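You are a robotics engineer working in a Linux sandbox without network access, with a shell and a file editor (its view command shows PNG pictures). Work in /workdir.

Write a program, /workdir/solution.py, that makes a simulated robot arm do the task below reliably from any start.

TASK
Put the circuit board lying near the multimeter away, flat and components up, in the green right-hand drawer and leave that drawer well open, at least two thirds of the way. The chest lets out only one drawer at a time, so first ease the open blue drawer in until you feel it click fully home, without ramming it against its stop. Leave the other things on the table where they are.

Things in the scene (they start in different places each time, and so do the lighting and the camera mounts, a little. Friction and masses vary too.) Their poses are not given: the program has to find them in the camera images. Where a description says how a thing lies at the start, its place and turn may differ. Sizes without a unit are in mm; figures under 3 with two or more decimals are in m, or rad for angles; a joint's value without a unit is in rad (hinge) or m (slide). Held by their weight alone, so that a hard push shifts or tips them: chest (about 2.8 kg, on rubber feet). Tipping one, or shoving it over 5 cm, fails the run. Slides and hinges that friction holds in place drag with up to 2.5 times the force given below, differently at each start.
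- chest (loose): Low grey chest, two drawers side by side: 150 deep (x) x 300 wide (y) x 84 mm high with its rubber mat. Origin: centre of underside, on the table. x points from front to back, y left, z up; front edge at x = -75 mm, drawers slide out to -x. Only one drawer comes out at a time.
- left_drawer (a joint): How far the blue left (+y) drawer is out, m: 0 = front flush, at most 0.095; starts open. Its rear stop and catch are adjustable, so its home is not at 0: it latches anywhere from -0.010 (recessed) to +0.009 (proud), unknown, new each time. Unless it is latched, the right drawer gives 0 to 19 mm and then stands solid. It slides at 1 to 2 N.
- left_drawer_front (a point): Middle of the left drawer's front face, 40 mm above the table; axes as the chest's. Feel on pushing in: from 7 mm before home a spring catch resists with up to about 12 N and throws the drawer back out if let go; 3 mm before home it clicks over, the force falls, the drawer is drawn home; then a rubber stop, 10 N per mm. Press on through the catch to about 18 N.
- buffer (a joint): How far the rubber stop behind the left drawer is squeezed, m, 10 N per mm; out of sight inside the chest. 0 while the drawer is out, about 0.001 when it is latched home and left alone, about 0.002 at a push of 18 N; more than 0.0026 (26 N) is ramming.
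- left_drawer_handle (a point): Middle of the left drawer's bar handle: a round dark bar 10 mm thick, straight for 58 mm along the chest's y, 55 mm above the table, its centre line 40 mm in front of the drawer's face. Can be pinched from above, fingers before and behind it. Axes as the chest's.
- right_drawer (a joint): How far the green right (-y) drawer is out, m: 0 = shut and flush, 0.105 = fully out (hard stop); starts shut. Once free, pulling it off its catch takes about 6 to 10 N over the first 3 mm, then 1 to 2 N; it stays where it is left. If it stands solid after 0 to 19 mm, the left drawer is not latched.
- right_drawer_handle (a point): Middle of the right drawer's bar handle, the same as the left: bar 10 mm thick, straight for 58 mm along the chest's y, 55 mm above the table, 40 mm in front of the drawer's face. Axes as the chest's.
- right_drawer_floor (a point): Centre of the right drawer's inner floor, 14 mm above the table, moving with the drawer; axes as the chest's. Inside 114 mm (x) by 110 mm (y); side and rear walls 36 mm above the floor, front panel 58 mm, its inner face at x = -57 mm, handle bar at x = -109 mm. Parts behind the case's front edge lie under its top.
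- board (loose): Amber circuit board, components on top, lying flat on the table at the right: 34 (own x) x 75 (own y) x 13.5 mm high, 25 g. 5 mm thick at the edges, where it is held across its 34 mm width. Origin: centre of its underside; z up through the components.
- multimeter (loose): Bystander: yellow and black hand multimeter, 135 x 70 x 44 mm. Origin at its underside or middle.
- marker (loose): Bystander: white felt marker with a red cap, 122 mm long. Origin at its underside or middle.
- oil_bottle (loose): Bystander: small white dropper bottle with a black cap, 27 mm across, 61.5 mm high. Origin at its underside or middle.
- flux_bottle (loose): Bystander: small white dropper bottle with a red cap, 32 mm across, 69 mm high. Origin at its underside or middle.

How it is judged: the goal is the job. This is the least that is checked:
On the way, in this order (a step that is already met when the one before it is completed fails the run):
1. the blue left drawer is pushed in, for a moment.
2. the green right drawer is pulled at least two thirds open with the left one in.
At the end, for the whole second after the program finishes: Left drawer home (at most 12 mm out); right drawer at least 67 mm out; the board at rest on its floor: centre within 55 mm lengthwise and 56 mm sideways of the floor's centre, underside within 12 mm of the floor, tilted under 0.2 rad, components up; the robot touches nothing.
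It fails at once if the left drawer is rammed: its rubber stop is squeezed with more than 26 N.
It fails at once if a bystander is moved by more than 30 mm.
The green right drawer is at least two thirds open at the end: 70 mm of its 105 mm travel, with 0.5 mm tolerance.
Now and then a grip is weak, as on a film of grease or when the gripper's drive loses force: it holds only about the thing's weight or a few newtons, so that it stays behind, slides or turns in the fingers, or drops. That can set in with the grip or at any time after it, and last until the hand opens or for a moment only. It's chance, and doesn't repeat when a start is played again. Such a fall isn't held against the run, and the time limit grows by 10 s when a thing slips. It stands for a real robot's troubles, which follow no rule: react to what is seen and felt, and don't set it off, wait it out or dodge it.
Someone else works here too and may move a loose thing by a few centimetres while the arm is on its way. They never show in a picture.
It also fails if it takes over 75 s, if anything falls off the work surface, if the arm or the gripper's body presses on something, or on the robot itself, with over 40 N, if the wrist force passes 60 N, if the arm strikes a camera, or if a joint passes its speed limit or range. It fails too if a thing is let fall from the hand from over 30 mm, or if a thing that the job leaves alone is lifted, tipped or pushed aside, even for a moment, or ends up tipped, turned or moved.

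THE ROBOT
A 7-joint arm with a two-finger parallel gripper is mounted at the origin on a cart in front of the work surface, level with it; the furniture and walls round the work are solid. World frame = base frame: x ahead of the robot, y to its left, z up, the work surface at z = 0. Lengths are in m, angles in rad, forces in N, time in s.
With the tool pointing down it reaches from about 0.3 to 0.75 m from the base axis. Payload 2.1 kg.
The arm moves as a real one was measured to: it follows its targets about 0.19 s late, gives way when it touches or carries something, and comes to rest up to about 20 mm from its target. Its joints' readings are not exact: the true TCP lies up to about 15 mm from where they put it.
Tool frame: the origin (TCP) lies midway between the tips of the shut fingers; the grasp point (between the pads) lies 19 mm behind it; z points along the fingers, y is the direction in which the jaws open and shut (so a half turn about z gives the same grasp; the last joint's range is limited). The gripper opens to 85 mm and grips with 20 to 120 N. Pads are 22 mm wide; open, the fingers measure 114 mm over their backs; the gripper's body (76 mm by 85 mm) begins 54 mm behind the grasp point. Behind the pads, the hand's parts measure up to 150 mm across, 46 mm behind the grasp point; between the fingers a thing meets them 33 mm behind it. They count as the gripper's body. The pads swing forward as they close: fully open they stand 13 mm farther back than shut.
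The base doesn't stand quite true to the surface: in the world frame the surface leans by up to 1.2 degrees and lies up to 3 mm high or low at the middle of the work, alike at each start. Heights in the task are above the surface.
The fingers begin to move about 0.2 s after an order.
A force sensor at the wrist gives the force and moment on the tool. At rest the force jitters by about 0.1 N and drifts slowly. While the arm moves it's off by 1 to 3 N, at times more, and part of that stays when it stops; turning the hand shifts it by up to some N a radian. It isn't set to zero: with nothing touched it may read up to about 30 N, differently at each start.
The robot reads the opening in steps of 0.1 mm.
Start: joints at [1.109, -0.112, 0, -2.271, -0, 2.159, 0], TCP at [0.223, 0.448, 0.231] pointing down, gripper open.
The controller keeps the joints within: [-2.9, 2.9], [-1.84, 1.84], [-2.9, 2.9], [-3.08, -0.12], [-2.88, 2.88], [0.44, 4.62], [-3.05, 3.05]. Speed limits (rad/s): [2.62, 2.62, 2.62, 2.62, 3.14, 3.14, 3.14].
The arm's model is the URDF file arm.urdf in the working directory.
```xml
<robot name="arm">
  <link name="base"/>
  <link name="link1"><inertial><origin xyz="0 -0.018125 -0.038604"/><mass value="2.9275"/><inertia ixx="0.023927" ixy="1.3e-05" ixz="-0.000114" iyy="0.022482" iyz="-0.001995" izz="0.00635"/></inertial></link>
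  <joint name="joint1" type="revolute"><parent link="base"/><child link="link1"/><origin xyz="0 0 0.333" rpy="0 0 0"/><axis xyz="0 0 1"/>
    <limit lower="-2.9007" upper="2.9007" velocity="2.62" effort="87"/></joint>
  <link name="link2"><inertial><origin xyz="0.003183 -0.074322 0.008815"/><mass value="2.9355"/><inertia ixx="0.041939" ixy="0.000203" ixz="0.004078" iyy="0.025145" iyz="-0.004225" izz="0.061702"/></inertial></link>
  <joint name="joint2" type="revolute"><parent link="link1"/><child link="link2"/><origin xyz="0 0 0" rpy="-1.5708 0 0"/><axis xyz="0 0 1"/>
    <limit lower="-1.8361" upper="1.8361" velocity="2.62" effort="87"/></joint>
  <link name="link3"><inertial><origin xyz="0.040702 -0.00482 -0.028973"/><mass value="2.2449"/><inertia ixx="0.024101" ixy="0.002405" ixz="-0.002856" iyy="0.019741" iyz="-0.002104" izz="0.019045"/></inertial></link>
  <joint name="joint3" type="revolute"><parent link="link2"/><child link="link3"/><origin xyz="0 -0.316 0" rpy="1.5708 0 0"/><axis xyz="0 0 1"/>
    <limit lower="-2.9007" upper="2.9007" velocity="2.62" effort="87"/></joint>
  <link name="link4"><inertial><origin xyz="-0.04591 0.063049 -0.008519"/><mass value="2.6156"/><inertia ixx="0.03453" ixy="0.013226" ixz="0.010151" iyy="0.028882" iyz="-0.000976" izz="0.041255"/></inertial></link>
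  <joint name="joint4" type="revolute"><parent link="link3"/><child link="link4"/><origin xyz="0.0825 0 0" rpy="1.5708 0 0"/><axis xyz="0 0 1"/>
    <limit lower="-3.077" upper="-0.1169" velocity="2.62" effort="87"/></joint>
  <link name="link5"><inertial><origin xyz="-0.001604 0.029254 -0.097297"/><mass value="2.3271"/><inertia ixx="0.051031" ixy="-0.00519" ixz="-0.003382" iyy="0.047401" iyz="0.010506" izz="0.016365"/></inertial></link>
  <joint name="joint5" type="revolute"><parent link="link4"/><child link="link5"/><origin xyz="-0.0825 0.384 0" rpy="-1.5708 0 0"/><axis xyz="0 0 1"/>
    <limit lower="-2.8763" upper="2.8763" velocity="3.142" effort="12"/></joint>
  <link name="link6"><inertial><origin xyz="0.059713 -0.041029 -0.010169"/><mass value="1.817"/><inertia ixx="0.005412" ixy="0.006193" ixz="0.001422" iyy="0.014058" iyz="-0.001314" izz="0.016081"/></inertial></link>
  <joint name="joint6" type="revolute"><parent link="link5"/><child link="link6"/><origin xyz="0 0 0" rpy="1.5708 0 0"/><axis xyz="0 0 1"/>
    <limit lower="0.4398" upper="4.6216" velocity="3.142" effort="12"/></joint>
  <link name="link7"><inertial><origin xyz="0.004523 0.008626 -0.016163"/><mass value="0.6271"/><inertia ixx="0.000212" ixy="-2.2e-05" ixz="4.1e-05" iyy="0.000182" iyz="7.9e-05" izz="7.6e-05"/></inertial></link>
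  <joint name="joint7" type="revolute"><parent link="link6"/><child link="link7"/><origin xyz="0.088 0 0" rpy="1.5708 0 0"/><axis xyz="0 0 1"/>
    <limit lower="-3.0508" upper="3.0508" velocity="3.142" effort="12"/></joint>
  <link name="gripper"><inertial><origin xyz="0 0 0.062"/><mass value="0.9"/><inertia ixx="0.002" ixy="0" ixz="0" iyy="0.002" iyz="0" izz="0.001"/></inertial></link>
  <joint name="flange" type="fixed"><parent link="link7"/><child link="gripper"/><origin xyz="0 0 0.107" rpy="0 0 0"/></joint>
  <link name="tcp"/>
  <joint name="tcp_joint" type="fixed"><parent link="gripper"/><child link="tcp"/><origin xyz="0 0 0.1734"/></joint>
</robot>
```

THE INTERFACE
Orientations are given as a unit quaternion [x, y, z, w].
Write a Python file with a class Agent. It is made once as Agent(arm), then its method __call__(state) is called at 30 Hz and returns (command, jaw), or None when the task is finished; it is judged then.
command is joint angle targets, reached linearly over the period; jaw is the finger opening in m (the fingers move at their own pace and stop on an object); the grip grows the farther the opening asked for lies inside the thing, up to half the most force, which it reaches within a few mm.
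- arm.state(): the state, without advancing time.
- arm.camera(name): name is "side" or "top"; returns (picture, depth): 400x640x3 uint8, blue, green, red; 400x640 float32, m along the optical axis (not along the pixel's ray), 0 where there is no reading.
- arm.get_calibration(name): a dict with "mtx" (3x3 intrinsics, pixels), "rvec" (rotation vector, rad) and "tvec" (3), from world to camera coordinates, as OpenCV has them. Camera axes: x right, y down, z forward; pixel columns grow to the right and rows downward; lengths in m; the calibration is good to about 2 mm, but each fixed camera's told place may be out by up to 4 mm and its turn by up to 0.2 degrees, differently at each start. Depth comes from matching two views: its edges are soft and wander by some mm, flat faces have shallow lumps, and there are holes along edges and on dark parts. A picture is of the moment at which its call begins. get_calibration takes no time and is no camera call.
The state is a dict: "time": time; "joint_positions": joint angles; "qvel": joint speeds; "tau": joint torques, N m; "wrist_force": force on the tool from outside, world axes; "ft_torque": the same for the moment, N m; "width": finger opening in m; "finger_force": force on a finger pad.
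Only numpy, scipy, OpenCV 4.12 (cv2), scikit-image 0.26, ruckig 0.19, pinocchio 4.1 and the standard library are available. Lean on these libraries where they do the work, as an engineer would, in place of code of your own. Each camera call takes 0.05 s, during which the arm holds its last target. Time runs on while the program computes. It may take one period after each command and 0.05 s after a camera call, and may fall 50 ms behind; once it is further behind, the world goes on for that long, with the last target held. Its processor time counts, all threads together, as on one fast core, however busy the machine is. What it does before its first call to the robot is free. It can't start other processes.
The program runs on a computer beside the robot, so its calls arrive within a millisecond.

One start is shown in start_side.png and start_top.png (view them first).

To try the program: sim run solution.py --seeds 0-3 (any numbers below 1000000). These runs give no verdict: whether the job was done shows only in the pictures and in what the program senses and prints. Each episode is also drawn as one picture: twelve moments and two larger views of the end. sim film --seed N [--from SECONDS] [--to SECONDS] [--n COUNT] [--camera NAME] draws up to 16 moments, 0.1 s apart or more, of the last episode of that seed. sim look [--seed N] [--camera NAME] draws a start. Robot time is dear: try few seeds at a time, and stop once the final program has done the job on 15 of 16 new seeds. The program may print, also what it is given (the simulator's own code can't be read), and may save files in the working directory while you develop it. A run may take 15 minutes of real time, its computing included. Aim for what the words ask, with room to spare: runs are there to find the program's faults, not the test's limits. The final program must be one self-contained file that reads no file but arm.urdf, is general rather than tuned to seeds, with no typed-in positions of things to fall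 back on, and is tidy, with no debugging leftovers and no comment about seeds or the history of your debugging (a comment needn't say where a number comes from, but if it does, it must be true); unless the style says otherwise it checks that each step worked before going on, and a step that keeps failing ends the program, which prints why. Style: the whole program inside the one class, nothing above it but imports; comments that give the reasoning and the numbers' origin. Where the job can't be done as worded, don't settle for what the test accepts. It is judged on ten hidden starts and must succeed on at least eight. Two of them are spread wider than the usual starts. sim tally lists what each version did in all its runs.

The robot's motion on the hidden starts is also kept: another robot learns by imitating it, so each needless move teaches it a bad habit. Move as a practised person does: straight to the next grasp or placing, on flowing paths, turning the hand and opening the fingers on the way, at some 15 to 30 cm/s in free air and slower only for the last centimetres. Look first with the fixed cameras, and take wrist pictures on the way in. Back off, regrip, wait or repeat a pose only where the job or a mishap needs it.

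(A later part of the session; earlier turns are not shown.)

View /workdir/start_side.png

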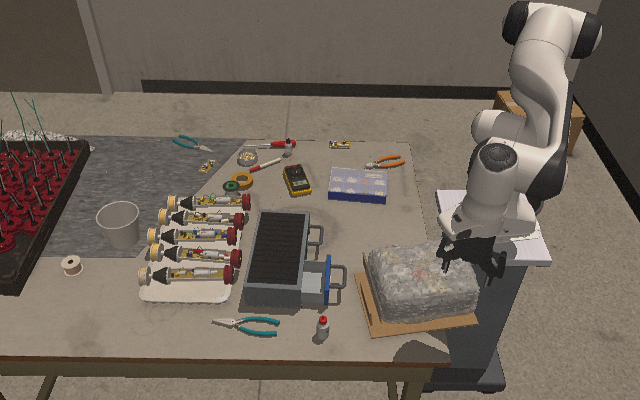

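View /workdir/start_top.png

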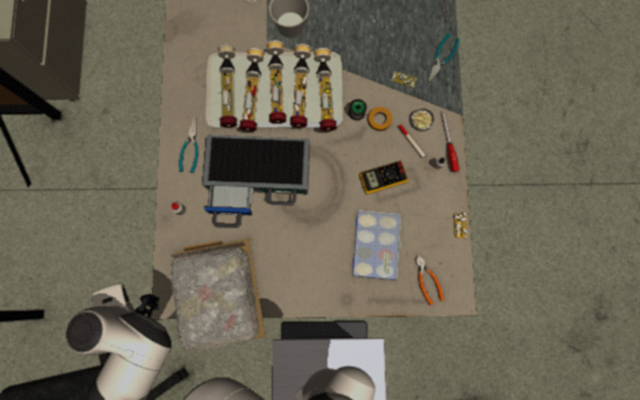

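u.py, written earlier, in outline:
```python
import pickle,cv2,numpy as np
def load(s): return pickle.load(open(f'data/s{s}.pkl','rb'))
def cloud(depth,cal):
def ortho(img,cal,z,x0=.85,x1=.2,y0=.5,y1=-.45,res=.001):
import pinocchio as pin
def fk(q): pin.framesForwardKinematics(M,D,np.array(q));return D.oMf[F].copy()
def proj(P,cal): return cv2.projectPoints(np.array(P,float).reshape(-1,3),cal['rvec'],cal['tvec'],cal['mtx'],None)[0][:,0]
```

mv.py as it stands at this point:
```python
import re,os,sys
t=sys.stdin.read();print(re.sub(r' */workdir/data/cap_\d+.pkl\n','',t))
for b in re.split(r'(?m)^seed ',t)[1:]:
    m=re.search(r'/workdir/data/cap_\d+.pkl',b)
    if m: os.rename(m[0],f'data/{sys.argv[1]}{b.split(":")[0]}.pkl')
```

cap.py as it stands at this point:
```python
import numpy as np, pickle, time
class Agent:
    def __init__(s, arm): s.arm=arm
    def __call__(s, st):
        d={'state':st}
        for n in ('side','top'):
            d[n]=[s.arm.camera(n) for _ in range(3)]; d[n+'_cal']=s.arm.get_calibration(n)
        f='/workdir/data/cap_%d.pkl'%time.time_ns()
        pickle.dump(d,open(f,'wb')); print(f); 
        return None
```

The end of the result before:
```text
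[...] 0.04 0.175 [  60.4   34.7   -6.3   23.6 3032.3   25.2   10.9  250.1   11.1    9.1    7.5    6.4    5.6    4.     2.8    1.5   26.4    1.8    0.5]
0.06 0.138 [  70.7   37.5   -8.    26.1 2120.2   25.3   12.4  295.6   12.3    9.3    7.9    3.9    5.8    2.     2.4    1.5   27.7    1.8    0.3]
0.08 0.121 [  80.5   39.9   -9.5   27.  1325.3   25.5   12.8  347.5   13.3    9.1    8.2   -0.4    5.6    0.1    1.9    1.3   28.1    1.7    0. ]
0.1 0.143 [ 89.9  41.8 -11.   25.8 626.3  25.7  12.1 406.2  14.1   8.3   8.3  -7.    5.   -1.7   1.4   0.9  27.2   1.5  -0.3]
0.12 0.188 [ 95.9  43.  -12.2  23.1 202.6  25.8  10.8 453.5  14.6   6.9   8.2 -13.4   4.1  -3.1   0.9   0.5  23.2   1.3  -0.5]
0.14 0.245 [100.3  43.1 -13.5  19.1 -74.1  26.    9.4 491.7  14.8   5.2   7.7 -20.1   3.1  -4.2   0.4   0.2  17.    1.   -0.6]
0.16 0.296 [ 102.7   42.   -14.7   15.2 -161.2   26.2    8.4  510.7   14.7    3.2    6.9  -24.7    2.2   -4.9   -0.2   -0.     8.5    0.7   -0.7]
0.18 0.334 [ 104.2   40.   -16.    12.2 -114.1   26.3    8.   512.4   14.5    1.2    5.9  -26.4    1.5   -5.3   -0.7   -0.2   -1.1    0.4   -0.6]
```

```bash
cd /workdir; cat > solution.py <<'E'
import itertools
from collections import deque
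from types import SimpleNamespace

import cv2
import numpy as np
import pinocchio as pin
from scipy import ndimage


class Agent:
    """Latch the blue drawer, open the green one and lay the circuit board in it.

    Everything is planned in the table frame: the world frame, levelled so that the
    surface is z = 0. A pose is (x, y, z, yaw); the hand's has a fifth entry, its lean
    about the tool's x axis. Things are found by drawing a model made of boxes and
    matching it to a picture. The joint readings miss the true TCP by more than the
    handles and the drawer allow, so the hand is found the same way on each approach.

    The job is a generator that yields once per control period.
    """

    DT = 1 / 30

    # Sizes from the task description (m).
    CHEST_FRONT = -0.075
    BAR_X = CHEST_FRONT - 0.040  # handle bar of a flush drawer
    BAR_Z = 0.055
    FLOOR_Z = 0.014
    PANEL = 0.012                # drawer front: bar to inner face 52 mm, less 40 mm
    BOARD_WIDTH = 0.034
    REACH = 0.75

    # Sizes measured in camera pictures (m).
    DRAWER_Y = 0.072             # each drawer's middle from the chest's
    WRIST_TOP = 0.361            # flat top of the wrist behind the TCP

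    # Servo model, fitted to torques logged in free air. Joints 3 and 5 hardly move
    # in this job, so their figures are estimates.
    LAG = 0.2
    JOINT_STIFFNESS = np.diag([70.0, 40, 50, 27, 35, 25, 13])
    FLANGE_STIFFNESS = np.diag([350.0, 350, 350, 13, 13, 13])
    JOINT_FRICTION = np.array([0.8, 0.8, 0.4, 0.8, 0.3, 0.85, 0.45])

    UP = np.array([0.0, 0, 1, 0, 0])
    TRIES = 3

    def __init__(self, arm):
        cv2.setNumThreads(1)
        self.arm = arm
        self.model = pin.buildModelFromUrdf("arm.urdf")
        self.data = self.model.createData()
        self.tcp = self.model.getFrameId("tcp")
        self.flange = self.model.getFrameId("gripper")
        self.jaw = 0.085
        self.hand_error = np.zeros(3)  # TCP as seen, less TCP from the joint readings
        self.strokes = []              # moves under way: (start time, duration, step)
        self.load = np.zeros(3)        # force that the hand is to exert
        self.in_contact = False
        self.trim = np.zeros(7)
        self.sliding = np.zeros(7)
        self.history = deque(maxlen=15)
        self.forces = deque(maxlen=6)
        self.job = self.do_job()

    def __call__(self, state):
        self.state = state
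        self.forces.append(np.array(state["wrist_force"]))
        try:
            next(self.job)
        except StopIteration:
            return None
        except RuntimeError as reason:
            print(f"Giving up: {reason}")
            return None
        return self.servo(), self.jaw

    # ------------------------------------------------------------------ the job

    def do_job(self):
        self.survey()
        self.joints = np.array(self.state["joint_positions"])
        self.goal = self.hand()
        for _ in range(self.TRIES):
            if (yield from self.latch_left()) and (yield from self.open_right()):
                break
        else:
            raise RuntimeError("the blue drawer does not latch and free the green one")
        for _ in range(self.TRIES + 1):
            if (yield from self.pick_board()):
                yield from self.place_board()
            if (yield from self.board_is_stowed()):
                break
        else:
            raise RuntimeError("the board could not be brought into the drawer")

    def latch_left(self):
        """Push the blue drawer through its catch; say whether it came home."""
        yield from self.straddle_handle(+1)
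        inward = self.heading(self.chest[3])
        self.begin_contact()
        self.jaw = 0.015
        yield from self.move(self.handle_pose(+1, 0.004), speed=0.06, overlap=0.2)
        while self.force() @ -inward < 17 and self.load @ inward < 32:
            self.load = self.load + inward * 10 * self.DT
            yield
        yield from self.wait(0.2)
        self.out[+1] = self.hand_out()
        yield from self.end_contact(-0.003 * inward)
        self.jaw = 0.018
        return self.out[+1] < 0.016

    def open_right(self):
        """Pull the green drawer nearly to its stop; False if it is still locked."""
        outward = -self.heading(self.chest[3])
        for _ in range(self.TRIES):
            yield from self.straddle_handle(-1)
            self.begin_contact()
            yield from self.grip()
            zero = self.hand_out() - self.out[-1]
            self.start_move(self.handle_pose(-1, 0.102 + zero), speed=0.08)
            deadline = self.now + 4
            while self.hand_out() - zero < 0.101 and self.now < deadline:
                if self.force() @ -outward > (19 if self.hand_out() - zero < 0.08 else 10):
                    break
                behind = (self.tool(self.due()).translation - self.tool().translation) @ outward
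                self.load = self.load + outward * 600 * behind * self.DT
                yield
            self.out[-1] = self.hand_out() - zero
            yield from self.end_contact()
            locked = self.out[-1] < 0.025
            self.jaw = 0.026
            yield from self.wait(0.2)
            if locked or self.out[-1] > 0.096:
                return not locked
        raise RuntimeError("the green drawer does not open far enough for the board")

    def straddle_handle(self, side):
        """Bring the fingers down before and behind a bar (side: +1 left, -1 right)."""
        target = self.handle_pose(side, self.out[side])
        yield from self.travel(target, 0.026, 0.105)
        view = self.find_hand()
        yield from self.move(target, speed=0.12)
        yield from self.wait(self.LAG)

    def pick_board(self):
        grasp, opening = self.plan_grasp()
        yield from self.travel(grasp, opening, grasp[2] + 0.09)
        view = self.find_hand()
        pose, score = self.find_board(view, self.board, 0.06)
        print('relook', self.board, pose, score)
        if score > 0.5:
            self.board = pose
        grasp, self.jaw = self.plan_grasp()
        yield from self.descend(grasp + 0.008 * self.UP)
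        yield from self.touch_down(grasp[2] - 0.015)
        swing = self.pad_setback(self.jaw) - self.pad_setback(self.BOARD_WIDTH)
        self.start_move(self.hand() + swing * self.UP)
        yield from self.grip()
        self.in_contact = False
        return self.holding()

    def place_board(self):
        target = self.drop_pose()
        yield from self.travel(target, 0.0, 0.105)
        if not self.holding():
            return
        view = self.find_hand()
        shift = self.find_held_board(view)
        target[:3] -= shift * self.heading(target[3])
        yield from self.descend(target + 0.008 * self.UP)
        yield from self.touch_down(target[2] - 0.015)
        self.jaw = 0.048
        yield from self.wait(0.3)
        self.in_contact = False
        yield from self.move(self.goal + 0.11 * self.UP)

    def board_is_stowed(self):
        yield from self.wait(self.LAG)
        self.look("side")
        return True

    def plan_grasp(self):
        yaw = (self.board[3] + 1.1) % np.pi - 1.1
        return np.r_[self.board[:3], yaw, 0], 0.06

    def drop_pose(self):
        x = self.CHEST_FRONT - (self.out[-1] - self.PANEL) / 2
        return np.r_[self.frame(self.chest).act(np.array([x, -self.DRAWER_Y, self.FLOOR_Z])), self.chest[3], 0]

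    def handle_pose(self, side, out):
        spot = np.array([self.BAR_X - out, side * self.DRAWER_Y, self.BAR_Z - 0.009])
        return np.r_[self.frame(self.chest).act(spot), self.chest[3] + np.pi / 2, 0]

    def hand_out(self):
        """How far out a drawer is whose bar lies midway between the fingers."""
        on_bar = self.tool().act(np.array([0, 0, -0.009]))
        return self.BAR_X - self.frame(self.chest).actInv(on_bar)[0]

    def holding(self):
        return abs(self.state["width"] - self.BOARD_WIDTH) < 0.004

    # ------------------------------------------------------------------- motion

    @property
    def now(self):
        return self.state["time"]

    def wait(self, seconds):
        end = self.now + seconds
        while self.now < end:
            yield

    def start_move(self, target, speed=0.18):
        """Add a stroke to those under way; overlapping strokes round the corners.

        The speed is the mean; a minimum-jerk stroke peaks at 1.875 times that.
        """
        step = target - self.goal
        length = np.linalg.norm(step[:3])
        duration = max(length / speed, 2 * np.sqrt(length), np.abs(step[3:]).max() / 1.0, 0.25)
        self.strokes.append((self.now, duration, step))
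        self.goal = target.copy()
        return duration

    def move(self, target, speed=0.18, overlap=0.0):
        yield from self.wait(self.start_move(target, speed) - overlap)

    def reference(self):
        """Where the strokes put the hand at the end of this period."""
        pose = self.goal.copy()
        for start, duration, step in self.strokes:
            u = min((self.now + self.DT - start) / duration, 1)
            pose -= step * (1 - u**3 * (10 - 15 * u + 6 * u * u))
        return pose

    def halt(self):
        self.goal = self.reference()
        self.strokes = []

    def travel(self, target, jaw, height):
        if self.goal[2] > 0.2:
            height = 0.16
        if self.goal[2] < height:
            yield from self.move(self.goal + (height - self.goal[2]) * self.UP, overlap=0.3)
        self.jaw = jaw
        yield from self.move(np.r_[target[:2], height, target[3:]], overlap=0.25)

    def descend(self, target):
        yield from self.move(np.r_[target[:2], self.goal[2], target[3:]], overlap=0.25)
        yield from self.move(target, speed=0.11, overlap=0.15)

    def touch_down(self, lowest):
        self.zero = np.mean(self.forces, axis=0)
        while self.force()[2] < 3 and self.goal[2] > lowest:
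            self.goal[2] -= 0.025 * self.DT
            yield
        self.in_contact = True

    def grip(self):
        self.jaw = 0.0
        yield from self.wait(0.35)
        width = np.inf
        while width - self.state["width"] > 0.0003:
            width = self.state["width"]
            yield from self.wait(0.06)

    def force(self):
        return self.forces[-1] - self.zero

    def begin_contact(self):
        self.zero = np.mean(self.forces, axis=0)
        self.in_contact = True

    def end_contact(self, shift=0.0):
        self.halt()
        self.start_move(np.r_[self.hand()[:3] + shift, self.goal[3:]])
        for self.load in np.linspace(self.load, np.zeros(3), 9):
            yield
        self.in_contact = False

    def due(self):
        """The joint angles that the lagging arm should have reached by now."""
        times, angles = zip(*self.history)
        return np.array([np.interp(self.now - self.LAG, times, a) for a in np.transpose(angles)])

    def servo(self):
        """Joint targets that make the soft, sticky arm follow the reference."""
        pose = self.reference()
        pose[:3] -= self.hand_error
        target = self.table * self.hand_frame(pose)
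        q = self.joints
        for _ in range(3):
            at = self.forward(q)
            error = np.r_[target.translation - at.translation,
                          pin.log3(target.rotation @ at.rotation.T), -q[2]]
            # The seventh equation holds joint 3 at zero, which keeps the elbow up.
            q = q + np.linalg.solve(np.vstack([self.jacobian(q, self.tcp), np.eye(7)[2]]), error)
        # Friction opposes each joint's last motion; the sign turns over 6 mrad of travel.
        self.sliding = np.clip(self.sliding + (q - self.joints) / 0.003, -1, 1)
        self.joints = q
        self.history.append((self.now, q))
        if not self.in_contact:
            behind = self.due() - self.state["joint_positions"]
            self.trim = np.clip(self.trim + 2.0 * self.DT * np.clip(behind, -0.015, 0.015), -0.06, 0.06)
        flange = self.jacobian(q, self.flange)
        stiffness = self.JOINT_STIFFNESS + flange.T @ self.FLANGE_STIFFNESS @ flange
        torque = self.JOINT_FRICTION * self.sliding + self.jacobian(q, self.tcp)[:3].T @ self.load
        command = q + self.trim + np.linalg.solve(stiffness, torque)
        return np.clip(command, self.model.lowerPositionLimit + 0.03, self.model.upperPositionLimit - 0.03)

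    # --------------------------------------------------------------- kinematics

    def forward(self, q):
        pin.framesForwardKinematics(self.model, self.data, np.asarray(q))
        return self.data.oMf[self.tcp].copy()

    def jacobian(self, q, frame):
        return pin.computeFrameJacobian(self.model, self.data, q, frame, pin.LOCAL_WORLD_ALIGNED)

    def tool(self, q=None):
        """The true tool frame, at the present joint readings unless others are given."""
        tool = self.table.inverse() * self.forward(self.state["joint_positions"] if q is None else q)
        return pin.SE3(tool.rotation, tool.translation + self.hand_error)

    def hand(self):
        tool = self.tool()
        lean, _, yaw = pin.rpy.matrixToRpy(tool.rotation @ np.diag([1.0, -1, -1]))
        return np.r_[tool.translation, yaw, lean]

    @staticmethod
    def frame(pose):
        return pin.SE3(pin.rpy.rpyToMatrix(0, 0, pose[3]), np.array(pose[:3]))

    @staticmethod
    def hand_frame(pose):
        return pin.SE3(pin.rpy.rpyToMatrix(np.pi + pose[4], 0, pose[3]), np.array(pose[:3]))

    @staticmethod
    def heading(yaw):
        return np.array([np.cos(yaw), np.sin(yaw), 0])

    # ------------------------------------------------------------------- shapes
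    # A shape is a list of (corners of a convex part, shade), drawn in that order.

    @staticmethod
    def box(x, y, z):
        """Corners (m) of a box given by its extents in mm."""
        return np.array(list(itertools.product(x, y, z))) / 1000

    def chest_shape(self):
        """The pale top with the black mat on it, which leaves a 12 mm rim (measured)."""
        return [(self.box((-75, 75), (-150, 150), (82,)), 0.5),
                (self.box((-63, 63), (-138, 138), (82, 84)), -1)]

    def panel_shape(self):
        """A drawer's coloured front, 130 mm wide (measured), about the foot of its face."""
        return [(self.box((0, 12), (-65, 65), (8, 72)), 1)]

    def board_shape(self):
        """The amber board, its length along x; pale parts as in averaged top pictures."""
        parts = [((-37, -31), (6, 13)), ((-24, -17), (0, 15)), ((-19, -13), (-1, 6)),
                 ((-29, -22), (-17, -1)), ((-6, 31), (-12, -4)), ((13, 20), (3, 14))]
        return [(self.box((-37.5, 37.5), (-17, 17), (2, 5)), 1)] + [
            (self.box(x, y, (6, 10)), -0.4) for x, y in parts]

    @staticmethod
    def pad_setback(width):
        """How far the tips stand behind the TCP: they swing on 57.5 mm links."""
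        return 0.0572 - np.sqrt(0.0575**2 - (width / 2 - 0.0057) ** 2)

    def hand_shape(self, width):
        """The black gripper in the tool frame, with the linkage of a Robotiq 2F-85,
        which agrees with the sizes in the robot's description and with the pictures."""
        half, tip = 500 * width, -1000 * self.pad_setback(width)
        swing = 0.58 - np.arcsin((half - 5.7) / 57.5)
        inner, outer = (half + 7.5, tip - 44.5), (half + 25.5, tip - 51)
        knuckle = (30.6 + 31.7 * np.cos(swing), -107.7 + 31.7 * np.sin(swing))
        # Each link: its two ends (y, z) and half its breadth along x.
        links = [((13.2, -101.7), inner, 18), ((30.6, -107.7), knuckle, 10),
                 (knuckle, outer, 10), (outer, inner, 12)]
        circle = [(np.cos(a), np.sin(a)) for a in np.arange(12) * np.pi / 6]
        parts = [np.array([(37.5 * c, 37.5 * s, z) for c, s in circle for z in (-150, -125)]) / 1000,
                 self.box((-20, 20), (-38, 38), (-125, -92))]
        for side in (-1, 1):
            parts.append(self.box((-11, 11), (side * (half + 3), side * (half + 14)), (tip - 40, tip)))
            parts += [np.array([(x, side * (y + 6 * c), z + 6 * s) for y, z in ends
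                                for c, s in circle for x in (-breadth, breadth)]) / 1000
                      for *ends, breadth in links]
        return [(part, 1) for part in parts]

    # ------------------------------------------------------------------- vision

    def survey(self):
        """Level the frame, bring the two cameras into agreement and find the things."""
        self.cameras = {}
        for name in ("top", "side"):
            told = self.arm.get_calibration(name)
            to_camera = pin.SE3(pin.exp3(np.ravel(told["rvec"])), np.ravel(told["tvec"]))
            self.cameras[name] = SimpleNamespace(mtx=np.array(told["mtx"]), pose=to_camera.inverse())
        top, side = self.look("top"), self.look("side")
        tables = [self.fit_table(view) for view in (top, side)]
        self.table = pin.SE3.Interpolate(*tables, 0.5)
        for view, table in zip((top, side), tables):
            view.camera.pose = table.inverse() * view.camera.pose
        ahead = np.array([0.5, 0, 0, 0])
        rough, _ = self.search(top, self.brightness, self.chest_shape(), ahead, 0.4, np.arange(-0.7, 0.71, 0.1))
        self.chest, score = self.find_chest(top, rough)
        from_side, side_score = self.find_chest(side, rough)
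        print('chest', self.chest, from_side - self.chest, score, side_score)
        side.camera.pose.translation += self.chest[:3] - from_side[:3]
        self.out = {+1: self.find_drawer(side, +1), -1: 0.0}
        self.board, score = self.find_board(top, ahead, 0.5)
        print('board', self.board, score)
        self.state = self.arm.state()

    def look(self, name):
        self.state = self.arm.state()
        picture, depth = self.arm.camera(name)
        return SimpleNamespace(camera=self.cameras[name], picture=picture, depth=depth,
                               joints=self.state["joint_positions"])

    @staticmethod
    def project(camera, points):
        rays = (points - camera.pose.translation) @ camera.pose.rotation @ camera.mtx.T
        return rays[..., :2] / rays[..., 2:]

    @staticmethod
    def rays(camera, u, v):
        """Directions through pixels, scaled to unit depth."""
        pixels = np.stack([u, v, np.ones_like(u)], axis=-1)
        return pixels @ (camera.pose.rotation @ np.linalg.inv(camera.mtx)).T

    def cloud(self, view, stride=1):
        v, u = np.multiply(np.nonzero(view.depth[::stride, ::stride]), stride)
        points = view.camera.pose.translation + self.rays(view.camera, u, v) * view.depth[v, u, None]
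        return points, (v, u)

    def fit_table(self, view):
        """The table frame as this camera has it; also notes the table's colour."""
        points, pixels = self.cloud(view, 2)
        x, y, z = points.T
        near = (x > 0.25) & (np.hypot(x, y) < 0.85)
        terms, plane = np.c_[x, y, np.ones_like(x)], np.zeros(3)
        for band in (0.025, 0.015, 0.01, 0.008, 0.008):
            flat = near & (np.abs(z - terms @ plane) < band)
            plane = np.linalg.lstsq(terms[flat], z[flat], rcond=None)[0]
        view.camera.table_colour = np.median(view.picture[pixels][flat], axis=0).astype(np.float32)
        return pin.SE3(pin.exp3(np.array([plane[1], -plane[0], 0])), np.array([0, 0, plane[2]]))

    @staticmethod
    def brightness(colour):
        return np.minimum(colour.mean(axis=2), 1)

    @staticmethod
    def blackness(colour):
        return np.clip((0.55 - colour.max(axis=2)) / 0.3, 0, 1)

    @staticmethod
    def blueness(colour):
        return np.clip((colour[..., 0] - colour[..., 2]) / (colour.sum(axis=2) + 0.2), 0.05, 0.3)

    @staticmethod
    def greenness(colour):
        return np.clip((colour[..., 1] - colour[..., 2]) / (colour.sum(axis=2) + 0.2), 0.05, 0.25)

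    @staticmethod
    def amberness(colour):
        blue, green, red = cv2.split(cv2.GaussianBlur(colour, (0, 0), 0.6))
        return np.clip((np.minimum(red, green) - blue) / (red + green + blue + 0.2), -0.05, 0.25)

    def draw(self, camera, shape, frame):
        """The shape as the camera would see it, and the pixel of its top left corner."""
        outlines = [self.project(camera, part @ frame.rotation.T + frame.translation) for part, _ in shape]
        every = np.vstack(outlines)
        corner = np.floor(every.min(axis=0)).astype(int) - 4
        size = np.ceil(every.max(axis=0)).astype(int) + 5 - corner
        fine = 4
        canvas = np.zeros(size[::-1] * fine, np.float32)
        for outline, (_, shade) in zip(outlines, shape):
            points = np.round((outline - corner + 0.5) * fine - 0.5).astype(np.int32)
            cv2.fillConvexPoly(canvas, cv2.convexHull(points), shade)
        drawing = cv2.resize(canvas, tuple(size), interpolation=cv2.INTER_AREA)
        return cv2.GaussianBlur(drawing, (0, 0), 0.8), corner

    def match(self, view, feature, shape, frames, radius):
        """Slide the shape horizontally from each frame: a list of (score, position)."""
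        camera, origin = view.camera, frames[0].translation
        drawings = [self.draw(camera, shape, frame) for frame in frames]
        slack = int(radius * camera.mtx[0, 0] / camera.pose.actInv(origin)[2]) + 2
        low = np.min([corner for _, corner in drawings], axis=0) - slack
        size = np.max([corner + d.shape[::-1] for d, corner in drawings], axis=0) + slack - low
        patch = cv2.getRectSubPix(view.picture, tuple(size), tuple(low + (size - 1) / 2))
        image = feature(patch / camera.table_colour)
        found = []
        for drawing, corner in drawings:
            scores = cv2.matchTemplate(image, drawing, cv2.TM_CCOEFF_NORMED)
            first = self.project(camera, origin) + low - corner
            if radius > 0.2:
                rim = [self.REACH * self.heading(a) for a in np.linspace(-1.2, 1.2, 15)]
                within = np.zeros_like(scores)
                cv2.fillConvexPoly(within, (self.project(camera, np.array(rim) * 1.05) - first).astype(np.int32), 1)
                scores *= within
            _, score, _, (u, v) = cv2.minMaxLoc(scores[1:-1, 1:-1])
            around = np.array([scores[v + 1, u:u + 3], scores[v:v + 3, u + 1]])
            between = (around @ [-0.5, 0, 0.5]) / np.maximum(around @ [-1, 2, -1], 1e-6)
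            ray = self.rays(camera, *(first + [u + 1, v + 1] + np.clip(between, -1, 1)))
            eye = camera.pose.translation
            found.append((score, eye + ray * (origin[2] - eye[2]) / ray[2]))
        return found

    def search(self, view, feature, shape, near, radius, turns):
        """The best pose within a radius and some turns of another, and its score."""
        yaws = near[3] + np.asarray(turns)
        found = self.match(view, feature, shape, [self.frame([*near[:3], yaw]) for yaw in yaws], radius)
        best = np.argmax([score for score, _ in found])
        return np.r_[found[best][1], yaws[best]], found[best][0]

    def find_chest(self, view, near):
        return self.search(view, self.brightness, self.chest_shape(), near, 0.02, np.linspace(-0.07, 0.07, 21))

    def find_drawer(self, view, side):
        chest = self.frame(self.chest)
        halfway = chest.act(np.array([self.CHEST_FRONT - 0.05, side * self.DRAWER_Y, 0]))
        feature = self.blueness if side > 0 else self.greenness
        pose, score = self.search(view, feature, self.panel_shape(), np.r_[halfway, self.chest[3]], 0.07, [0])
        pose, score = self.search(view, feature, self.panel_shape(), pose, 0.01, [0])
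        print('drawer', chest.actInv(pose[:3]), score)
        return self.CHEST_FRONT - chest.actInv(pose[:3])[0]

    def find_board(self, view, near, radius):
        shape = self.board_shape()
        rough, _ = self.search(view, self.amberness, shape, near, radius, np.arange(24) * np.pi / 12)
        return self.search(view, self.amberness, shape, rough, 0.008, np.linspace(-0.16, 0.16, 9))

    def find_held_board(self, view):
        hand = self.hand()
        turn = np.round((self.board[3] - self.plan_grasp()[0][3]) / np.pi) * np.pi
        pose, score = self.search(view, self.amberness, self.board_shape(), hand[:4], 0.03, [turn])
        print('held', self.frame(hand).actInv(pose[:3]), score)
        return self.frame(hand).actInv(pose[:3])[0]

    def find_hand(self):
        top = self.look("top")
        tool = self.tool(top.joints)
        points = (self.cloud(top, 2)[0] - tool.translation) @ tool.rotation
        above = -points[:, 2] - self.WRIST_TOP
        cap = (np.hypot(points[:, 0], points[:, 1]) < 0.025) & (np.abs(above) < 0.03)
        if cap.sum() > 10:
            self.hand_error[2] += np.median(above[cap])
            self.goal[2] += np.median(above[cap])
        side = self.look("side")
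        tool = self.tool()
        (score, seen), = self.match(side, self.blackness, self.hand_shape(self.state["width"]), [tool], 0.025)
        if score > 0.5:
            self.hand_error += seen - tool.translation
            self.goal[:3] += seen - tool.translation
        print('hand', round(self.now, 2), self.hand_error * 1000, cap.sum(), round(score, 2))
        return side
E
cat > off.py <<'E'
from u import *
from solution import Agent
import time
class Fake:
    def __init__(s,ims,cal,st): s.ims,s.cal,s.st=ims,cal,st
    def state(s): return s.st
    def camera(s,n): return s.ims[n]
    def get_calibration(s,n): return s.cal[n]
def start(seed):
    d=load(seed);a=Agent(Fake({n:d[n][0] for n in('top','side')},{n:d[n+'_cal'] for n in('top','side')},d['state']));a.survey();return a
E
python - <<'E'
from off import *
np.set_printoptions(precision=4)
bp=np.load('data/bp.npy');w=lambda d:np.r_[d[:2]*1e3,np.degrees((d[-1]+np.pi)%(2*np.pi)-np.pi)].round(1)
for s in range(20):
    t=time.process_time();a=start(s);t=time.process_time()-t;a.find_drawer(a.look('top'),1)
    p,sc=a.find_board(a.look('side'),a.board+[.02,.02,0,0],.06)
    print('==',s,round(t,2),'top',w(a.board[[0,1,3]]-bp[s]),'side',w(p-a.board),round(sc,2),'bar',a.handle_pose(1,a.out[1])[:2])
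for s in range(3):
    d=pickle.load(open(f'data/e{s}.pkl','rb'));st,ims=d['pics'][0];a=Agent(Fake(ims,d['cal'],st));a.survey();a.goal=np.zeros(5)
    for st,ims in d['pics']: a.arm.st,a.arm.ims=st,ims;a.hand_error*=0;a.find_hand()
E
```

```text
chest [0.6819 0.0857 0.     0.007 ] [-0.0041  0.0051  0.      0.021 ] 0.8593590259552002 0.8174043893814087
drawer [-0.1369  0.0756  0.    ] 0.9447875022888184
board [ 0.5104 -0.3195  0.      4.0688] 0.9047061800956726
drawer [-0.1339  0.0752  0.    ] 0.8753626942634583
== 0 0.36 top [-1.9  2.3  4.2] side [-0.5 -4.5 -2.3] 0.81 bar [0.5045 0.1564]
chest [0.6161 0.0961 0.     0.107 ] [ 0.0012 -0.0005  0.     -0.014 ] 0.8806596994400024 0.8529276251792908
drawer [-0.1438  0.0776  0.    ] 0.9296314120292664
board [ 0.4357 -0.32    0.      1.229 ] 0.88750159740448
drawer [-0.1419  0.0787  0.    ] 0.9347438216209412
== 1 0.24 top [ 0.1  0.2 -0.4] side [-1.  -3.7  4.6] 0.86 bar [0.4256 0.1481]
chest [ 0.6347  0.1343  0.     -0.1   ] [0.0042 0.0068 0.     0.007 ] 0.8849731683731079 0.8920477032661438
drawer [-0.1323  0.0746  0.    ] 0.9229101538658142
board [ 0.4613 -0.2973  0.      3.7452] 0.8976308107376099
drawer [-0.1305  0.0764  0.    ] 0.879224419593811
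== 2 0.24 top [-1.2  2.   4.9] side [ 0.6 -2.9 -4.6] 0.8 bar [0.4705 0.2232]
chest [0.641  0.1463 0.     0.021 ] [0.0006 0.003  0.     0.014 ] 0.9109259843826294 0.8561556339263916
drawer [-0.1505  0.077   0.    ] 0.932885468006134
board [ 0.5189 -0.3547  0.      1.7926] 0.8937879204750061
drawer [-0.1485  0.0777  0.    ] 0.8808444738388062
== 3 0.23 top [-0.4  1.7  2.6] side [-1.9 -1.3 -2.3] 0.86 bar [0.449  0.2143]
chest [ 0.6539  0.1785  0.     -0.007 ] [ 0.007  -0.0031  0.      0.014 ] 0.8995400667190552 0.814642608165741
drawer [-0.1255  0.0765  0.    ] 0.9208693504333496
board [ 0.5445 -0.3487  0.      0.    ] 0.8781635761260986
drawer [-0.1215  0.0765  0.    ] 0.8756899833679199
== 4 0.24 top [-0.5  0.3  1.9] side [ 1.6 -2.5  0. ] 0.85 bar [0.4889 0.2516]
chest [ 0.6789  0.1557  0.     -0.042 ] [0.0014 0.0019 0.     0.007 ] 0.8334159255027771 0.7354846000671387
drawer [-0.1216  0.0786  0.    ] 0.9407624006271362
board [ 0.3934 -0.3658  0.      5.9814] 0.8480287194252014
drawer [-0.1187  0.0795  0.    ] 0.8731337189674377
== 5 0.24 top [0.  0.  0.4] side [ 1.4 -0.6  0. ] 0.87 bar [0.5205 0.2345]
chest [ 0.6375  0.1776  0.     -0.028 ] [0.0002 0.0051 0.     0.007 ] 0.9081843495368958 0.8780468702316284
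drawer [-0.1481  0.0774  0.    ] 0.9329139590263367
board [ 0.6599 -0.1525  0.      0.9672] 0.7925903797149658
drawer [-0.1454  0.0783  0.    ] 0.8264318108558655
== 6 0.24 top [-2.7  0.6  3.5] side [ 3.2 -6.8 17.3] 0.7 bar [0.4515 0.2548]
chest [ 0.6448  0.1922  0.     -0.051 ] [-0.0017 -0.004   0.      0.014 ] 0.9088354110717773 0.8069606423377991
drawer [-0.1524  0.0801  0.    ] 0.934975802898407
board [ 0.4262 -0.3793  0.      5.4978] 0.8816567659378052
drawer [-0.1505  0.0794  0.    ] 0.8793681859970093
== 7 0.24 top [-0.1 -0.1  0.8] side [-0.9  0.5  0. ] 0.88 bar [0.4563 0.2739]
chest [0.6418 0.0754 0.     0.058 ] [ 0.0007 -0.0059  0.      0.007 ] 0.8823928833007812 0.8414999842643738
drawer [-0.1283  0.0741  0.    ] 0.8709648251533508
board [ 0.5865 -0.3455  0.      1.269 ] 0.8543609380722046
drawer [-0.1225  0.0756  0.    ] 0.8648977279663086
== 8 0.24 top [-1.4  1.5  0.7] side [-1.2 -2.8  0. ] 0.85 bar [0.4696 0.1375]
chest [ 0.6516  0.1486  0.     -0.014 ] [-0.0036  0.0086  0.      0.007 ] 0.8896620273590088 0.7985087633132935
drawer [-0.128  0.077  0.   ] 0.9067671895027161
board [ 0.5982 -0.2409  0.      2.618 ] 0.8789175748825073
drawer [-0.126   0.0801  0.    ] 0.878223717212677
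== 9 0.24 top [-0.7  0.9  0.2] side [1.8 0.4 0. ] 0.84 bar [0.4846 0.223 ]
chest [0.6369 0.113  0.     0.014 ] [-0.0013  0.0097  0.      0.028 ] 0.9005209803581238 0.8685863018035889
drawer [-0.1495  0.0718  0.    ] 0.8779285550117493
board [ 0.5583 -0.3033  0.      0.7854] 0.9105923175811768
drawer [-0.1466  0.0772  0.    ] 0.9013588428497314
== 10 0.24 top [ 0.7 -0.4 -0.7] side [-0.   0.1  2.3] 0.85 bar [0.4464 0.1823]
chest [ 0.6442  0.164  -0.     -0.1   ] [ 0.0137  0.0015  0.     -0.007 ] 0.8798654675483704 0.8238366842269897
drawer [-0.1573  0.0766  0.    ] 0.9060587882995605
board [ 0.4656 -0.3311  0.      4.8324] 0.8761326670646667
drawer [-0.1558  0.0786  0.    ] 0.9109588265419006
== 11 0.24 top [-1.6  0.2  3.4] side [ 1.1 -3.6  0. ] 0.82 bar [0.4551 0.2554]
chest [ 0.6386  0.2041  0.     -0.072 ] [ 0.0003 -0.0013  0.      0.007 ] 0.916476309299469 0.821751058101654
drawer [-0.1569  0.0781  0.    ] 0.9339951872825623
board [ 0.5537 -0.2869  0.      4.2688] 0.8918936252593994
drawer [-0.1546  0.0787  0.    ] 0.8656719326972961
== 12 0.24 top [-1.9  2.1  2.9] side [ 2.3 -0.1  2.3] 0.83 bar [0.4474 0.2901]
chest [ 0.6852  0.163   0.     -0.051 ] [-0.0089  0.0037  0.      0.    ] 0.8688452243804932 0.760808527469635
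drawer [-0.1554  0.0774  0.    ] 0.9330738186836243
board [ 0.5039 -0.2855  0.      2.618 ] 0.9062749147415161
drawer [-0.1551  0.0787  0.    ] 0.8638855218887329
== 13 0.24 top [0.8 0.6 1.8] side [2.8 4.9 0. ] 0.77 bar [0.4938 0.2449]
chest [ 0.6454  0.132   0.     -0.093 ] [ 0.0052 -0.0033  0.      0.    ] 0.9025635719299316 0.8212824463844299
drawer [-0.1497  0.0782  0.    ] 0.938975989818573
board [ 0.524  -0.2755  0.      0.7454] 0.8980754017829895
drawer [-0.148   0.0813  0.    ] 0.9116392135620117
== 14 0.24 top [0.5 0.1 0. ] side [-0.9 -1.7 -2.3] 0.85 bar [0.4632 0.2213]
chest [ 0.6747  0.1607  0.     -0.093 ] [-0.0023 -0.0056  0.     -0.007 ] 0.8090998530387878 0.7467302083969116
drawer [-0.1373  0.0811  0.    ] 0.933106005191803
board [ 0.5134 -0.326   0.      1.7926] 0.8821279406547546
drawer [-0.1327  0.0813  0.    ] 0.8085923194885254
== 15 0.24 top [0.1 0.3 1.9] side [-1.2 -0.2  0. ] 0.87 bar [0.5049 0.2488]
chest [ 0.6501  0.1508  0.     -0.021 ] [ 0.0056 -0.0057  0.      0.    ] 0.884874701499939 0.829603910446167
drawer [-0.1225  0.0808  0.    ] 0.9327180981636047
board [ 0.4723 -0.3333  0.      4.4106] 0.8626611828804016
drawer [-0.1194  0.0791  0.    ] 0.875983476638794
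== 16 0.23 top [-2.1  2.3  2.4] side [-1.4 -0.6  2.3] 0.82 bar [0.4892 0.2262]
chest [0.6588 0.0947 0.     0.042 ] [0.0036 0.0004 0.     0.    ] 0.8359586596488953 0.8478977680206299
drawer [-0.1423  0.0746  0.    ] 0.9347875714302063
board [ 0.4729 -0.387   0.      0.3418] 0.8752020597457886
drawer [-0.1383  0.0764  0.    ] 0.8632056713104248
== 17 0.23 top [-1.   1.5  1.4] side [-0.5 -2.9 -6.9] 0.87 bar [0.4736 0.159 ]
chest [ 0.6454  0.1997  0.     -0.093 ] [-0.0019 -0.0082  0.      0.007 ] 0.9043791890144348 0.8348970413208008
drawer [-0.1397  0.0794  0.    ] 0.9394079446792603
board [ 0.471  -0.3406  0.      4.9342] 0.8939647078514099
drawer [-0.1378  0.0783  0.    ] 0.8792824745178223
== 18 0.24 top [ 0.4 -1.   1.8] side [ 0.3 -2.1  0. ] 0.84 bar [0.4731 0.2881]
chest [ 0.6355  0.1285  0.     -0.107 ] [ 0.0051 -0.0061  0.      0.021 ] 0.8976569771766663 0.8126791715621948
drawer [-0.1342  0.0743  0.    ] 0.9198256134986877
board [ 0.5777 -0.1997  0.      2.458 ] 0.8183431029319763
drawer [-0.1318  0.0779  0.    ] 0.8592029213905334
== 19 0.23 top [-1.   0.6  0.6] side [ 0.7 -2.4  0. ] 0.85 bar [0.47   0.2187]
chest [0.682  0.0857 0.     0.007 ] [-0.0043  0.0052  0.      0.014 ] 0.861018180847168 0.8160300850868225
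drawer [-0.1367  0.075   0.    ] 0.9427928924560547
board [ 0.5105 -0.3196  0.      4.0688] 0.9069004654884338
hand 0.0 [-6.6945 -1.289  -9.7808] 153 0.73
hand 3.03 [ -6.9087   2.716  -11.2018] 116 0.76
hand 5.67 [-4.6366  2.2626 -8.8797] 119 0.79
hand 8.1 [ -5.1937   2.1121 -10.2095] 102 0.75
hand 11.13 [-3.6659  0.683  -9.7724] 116 0.72
hand 14.57 [  2.6349 -10.3419 -12.4456] 105 0.75
chest [0.6163 0.0963 0.     0.1   ] [ 0.001  -0.0006  0.     -0.007 ] 0.8820319771766663 0.8529276251792908
drawer [-0.1445  0.0762  0.    ] 0.9273316264152527
board [ 0.4355 -0.32    0.      1.269 ] 0.8918977379798889
hand 0.0 [-8.5555  5.7785 -5.9018] 147 0.74
hand 3.03 [-10.8403   9.8739  -6.6803] 119 0.77
hand 5.67 [-8.2088 10.685  -5.3462] 119 0.78
hand 8.1 [-8.4672  9.0622 -5.5386] 99 0.75
hand 11.13 [-7.7396  4.1698 -6.334 ] 120 0.76
hand 14.57 [-2.2481  5.697  -8.18  ] 97 0.78
chest [ 0.6346  0.1344  0.     -0.1   ] [0.0042 0.0071 0.     0.    ] 0.8857133388519287 0.8925642967224121
drawer [-0.1322  0.0741  0.    ] 0.9236053228378296
board [ 0.4614 -0.2977  0.      3.7052] 0.8964329361915588
hand 0.0 [ -7.0938  -3.2193 -10.6281] 137 0.71
hand 3.03 [-5.8531  5.269  -9.4365] 107 0.68
hand 5.67 [-3.3469  4.4214 -7.944 ] 111 0.7
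hand 8.1 [-3.6407  4.6238 -9.9038] 96 0.72
hand 11.13 [-1.5785  4.9843 -8.719 ] 108 0.69
hand 14.57 [  4.1945  -3.5121 -10.1739] 96 0.74
```

```bash
cd /workdir; python - <<'E'
s=open('solution.py').read()
s=s.replace("DRAWER_Y = 0.072","DRAWER_Y = 0.077").replace("0.361 ","0.357 ")
s=s.replace("""            between = (around @ [-0.5, 0, 0.5]) / np.maximum(around @ [-1, 2, -1], 1e-6)
            ray = self.rays(camera, *(first + [u + 1, v + 1] + np.clip(between, -1, 1)))
""","""            slope = around @ [-0.5, 0, 0.5]
            between = np.clip(slope / np.maximum(around @ [-1, 2, -1], 1e-6), -0.5, 0.5)
            score += slope @ between / 2
            ray = self.rays(camera, *(first + [u + 1, v + 1] + between))
""")
open('solution.py','w').write(s)
E
python - <<'E' | grep -v '^[cdb]'
from off import *
A=[start(s) for s in range(8)]
for mx,my in((61,138),(63,138),(65,138),(63,136),(63,140),(65,140)):
    r=[]
    for a in A:
        a.chest_shape=lambda:[(a.box((-75,75),(-150,150),(82,)),.2),(a.box((-mx,mx),(-my,my),(82,84)),-1)]
        (p,s1),(q,s2)=[a.find_chest(a.look(n),a.chest) for n in('top','side')];r.append([s1,s2,q[3]-p[3]])
    print(mx,my,np.mean(r,0),np.std(r,0))
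E
cat > devtail.py <<'E'


import pickle, time, traceback
Base = Agent
class Agent(Base):
    def __init__(s, arm):
        super().__init__(arm); s.log=[]; s.pics=[]
    def look(s, name):
        v=super().look(name)
        s.pics.append(dict(name=name,st=s.state,pic=v.picture,depth=v.depth,err=s.hand_error.copy(),board=np.copy(getattr(s,'board',0)))); return v
    def __call__(s, st):
        try: r=super().__call__(st)
        except Exception: traceback.print_exc(); print(traceback.format_exc()); r=None
        if r is not None:
            g=s.job;ph=[]
            while g is not None and hasattr(g,'gi_code'): ph.append(g.gi_code.co_name); g=g.gi_yieldfrom
            s.log.append(dict(st=st,cmd=r,hand=s.hand(),due=s.tool(s.due()).translation.copy(),qdue=s.due(),ref=s.reference(),load=s.load.copy(),ph='/'.join(ph[1:]),zero=np.copy(getattr(s,'zero',st['wrist_force'])),trim=s.trim.copy()))
        else:
            f='/workdir/data/cap_%d.pkl'%time.time_ns()
            pickle.dump(dict(log=s.log,pics=s.pics,chest=s.chest,out=s.out,cal={n:s.arm.get_calibration(n) for n in('side','top')}),open(f,'wb')); print(f)
        return r
E
cat > run.sh <<'E'
cat solution.py devtail.py $2 > dev.py; sim run dev.py --seeds $1 | python mv.py r
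E
cat > pl.py <<'E'
from u import *
import sys
d=pickle.load(open(f'data/r{sys.argv[1]}.pkl','rb'));L=d['log']
if len(sys.argv)>2:L=[l for l in L if float(sys.argv[2])<l['st']['time']<float(sys.argv[3])]
t=np.array([l['st']['time'] for l in L]);g=lambda k:np.array([l[k] for l in L]);c=d['chest'];R=pin.rpy.rpyToMatrix(0,0,c[3])
h=g('hand');hc=(h[:,:3]-c[:3])@R;Fo=(np.array([l['st']['wrist_force'] for l in L])-g('zero'))@R
for i,l in enumerate(L):
    if i==0 or l['ph']!=L[i-1]['ph']:print('%.2f'%t[i],l['ph'],(hc[i]*1e3).round(1),round(l['st']['width']*1e3,1))
plot([('out, z, width',t,np.c_[(-.115-hc[:,0]).clip(-.02,.13),h[:,2].clip(-1,.17),[l['st']['width'] for l in L]]*1e3),('track err',t,((h[:,:3]-g('due'))@R*1e3).clip(-15,15)),('F',t,Fo),('load',t,g('load')@R),('speed',t,np.linalg.norm(np.gradient([fk(l['st']['joint_positions']).translation for l in L],t,axis=0),axis=1))])
E
sh run.sh 0; python pl.py 0
```

View /workdir/a.png

```text
61 138 [0.877 0.821 0.01 ] [0.027 0.05  0.015]
63 138 [0.89  0.841 0.008] [0.029 0.052 0.014]
65 138 [0.886 0.845 0.008] [0.031 0.055 0.013]
63 136 [0.903 0.85  0.004] [0.028 0.051 0.01 ]
63 140 [0.871 0.828 0.007] [0.031 0.053 0.009]
65 140 [0.867 0.832 0.01 ] [0.034 0.056 0.013]
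seed 0: ran (19.86 s, 0.14 s of it while the program computed)
  peaks (forces smoothed over 0.04 s; joint_speed as a share of its limit): {'wrist_N': 19.16, 'joint_speed': 0.5}
  printed:
    chest [0.68204767 0.08568983 0.         0.014     ] [-0.00456343  0.00450512  0.          0.007     ] 0.8638155323856673 0.817039920609897
    drawer [-0.13622393  0.07681054  0.        ] 0.9505178186690502
    board [ 0.51022617 -0.31936467  0.          4.0687902 ] 0.9101530684473378
    hand 2.27 [-5.5015197   9.24510462 -4.75884605] 122 0.79
    hand 8.24 [-3.66740705 12.68265109 -5.2400973 ] 105 0.53
    hand 12.94 [ 1.59497484 11.32412012 -7.69366564] 104 0.76
    relook [ 0.51022617 -0.31936467  0.          4.0687902 ] [ 0.51026043 -0.32116997  0.          4.1087902 ] 0.7878559950977597
    hand 16.38 [-0.64258233 23.63061709 -5.1003534 ] 104 0.59
    held [-0.00067953 -0.01700863  0.        ] 0.2687281181003394
seed 0 drawn, picture: /workdir/pics/film_24_0.png
1 run

0.00 latch_left/straddle_handle/travel/move/wait [-453.4  372.4  222. ] 85.4
2.23 latch_left/straddle_handle/move/wait [-193.7   90.9  157.5] 26.0
3.19 latch_left/straddle_handle/wait [-178.9   75.8   46.4] 26.0
3.39 latch_left/move/wait [-180.4   74.1   32.4] 26.0
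4.16 latch_left [-150.4   76.    40.4] 15.0
6.86 latch_left/wait [-99.4  78.1  44.1] 15.0
7.06 latch_left/end_contact [-99.2  78.1  44.2] 15.0
7.36 open_right/straddle_handle/travel/move/wait [-100.8   78.    43.3] 15.0
8.19 open_right/straddle_handle/move/wait [-103.6  -18.5  105.1] 26.0
8.76 open_right/straddle_handle/wait [-119.   -81.5   65.8] 26.0
8.96 open_right/grip/wait [-121.3  -78.9   41.2] 26.0
9.39 open_right [-114.   -77.3   41.2] 7.8
10.62 open_right/end_contact [-216.6  -73.8   39.9] 7.8
10.93 open_right/wait [-219.1  -73.4   39.7] 7.6
11.12 pick_board/travel/move/wait [-218.   -73.4   39.9] 7.6
12.89 pick_board/descend/move/wait [-181.6 -389.    87.7] 60.0
13.53 pick_board/touch_down [-174.9 -407.    43.7] 60.0
13.86 pick_board/grip/wait [-177.6 -403.6   -6.4] 60.0
14.36 place_board/travel/move/wait [-172.1 -407.    -1.9] 31.6
16.32 place_board/descend/move/wait [-131.7  -78.   107.4] 31.6
17.02 place_board/touch_down [-125.3  -80.3   56.3] 31.6
17.29 place_board/wait [-126.8  -81.1   14.5] 31.6
17.59 place_board/move/wait [-120.4  -76.1   14.8] 44.8
18.26 board_is_stowed/wait [-114.1  -77.4  104.8] 48.0
```

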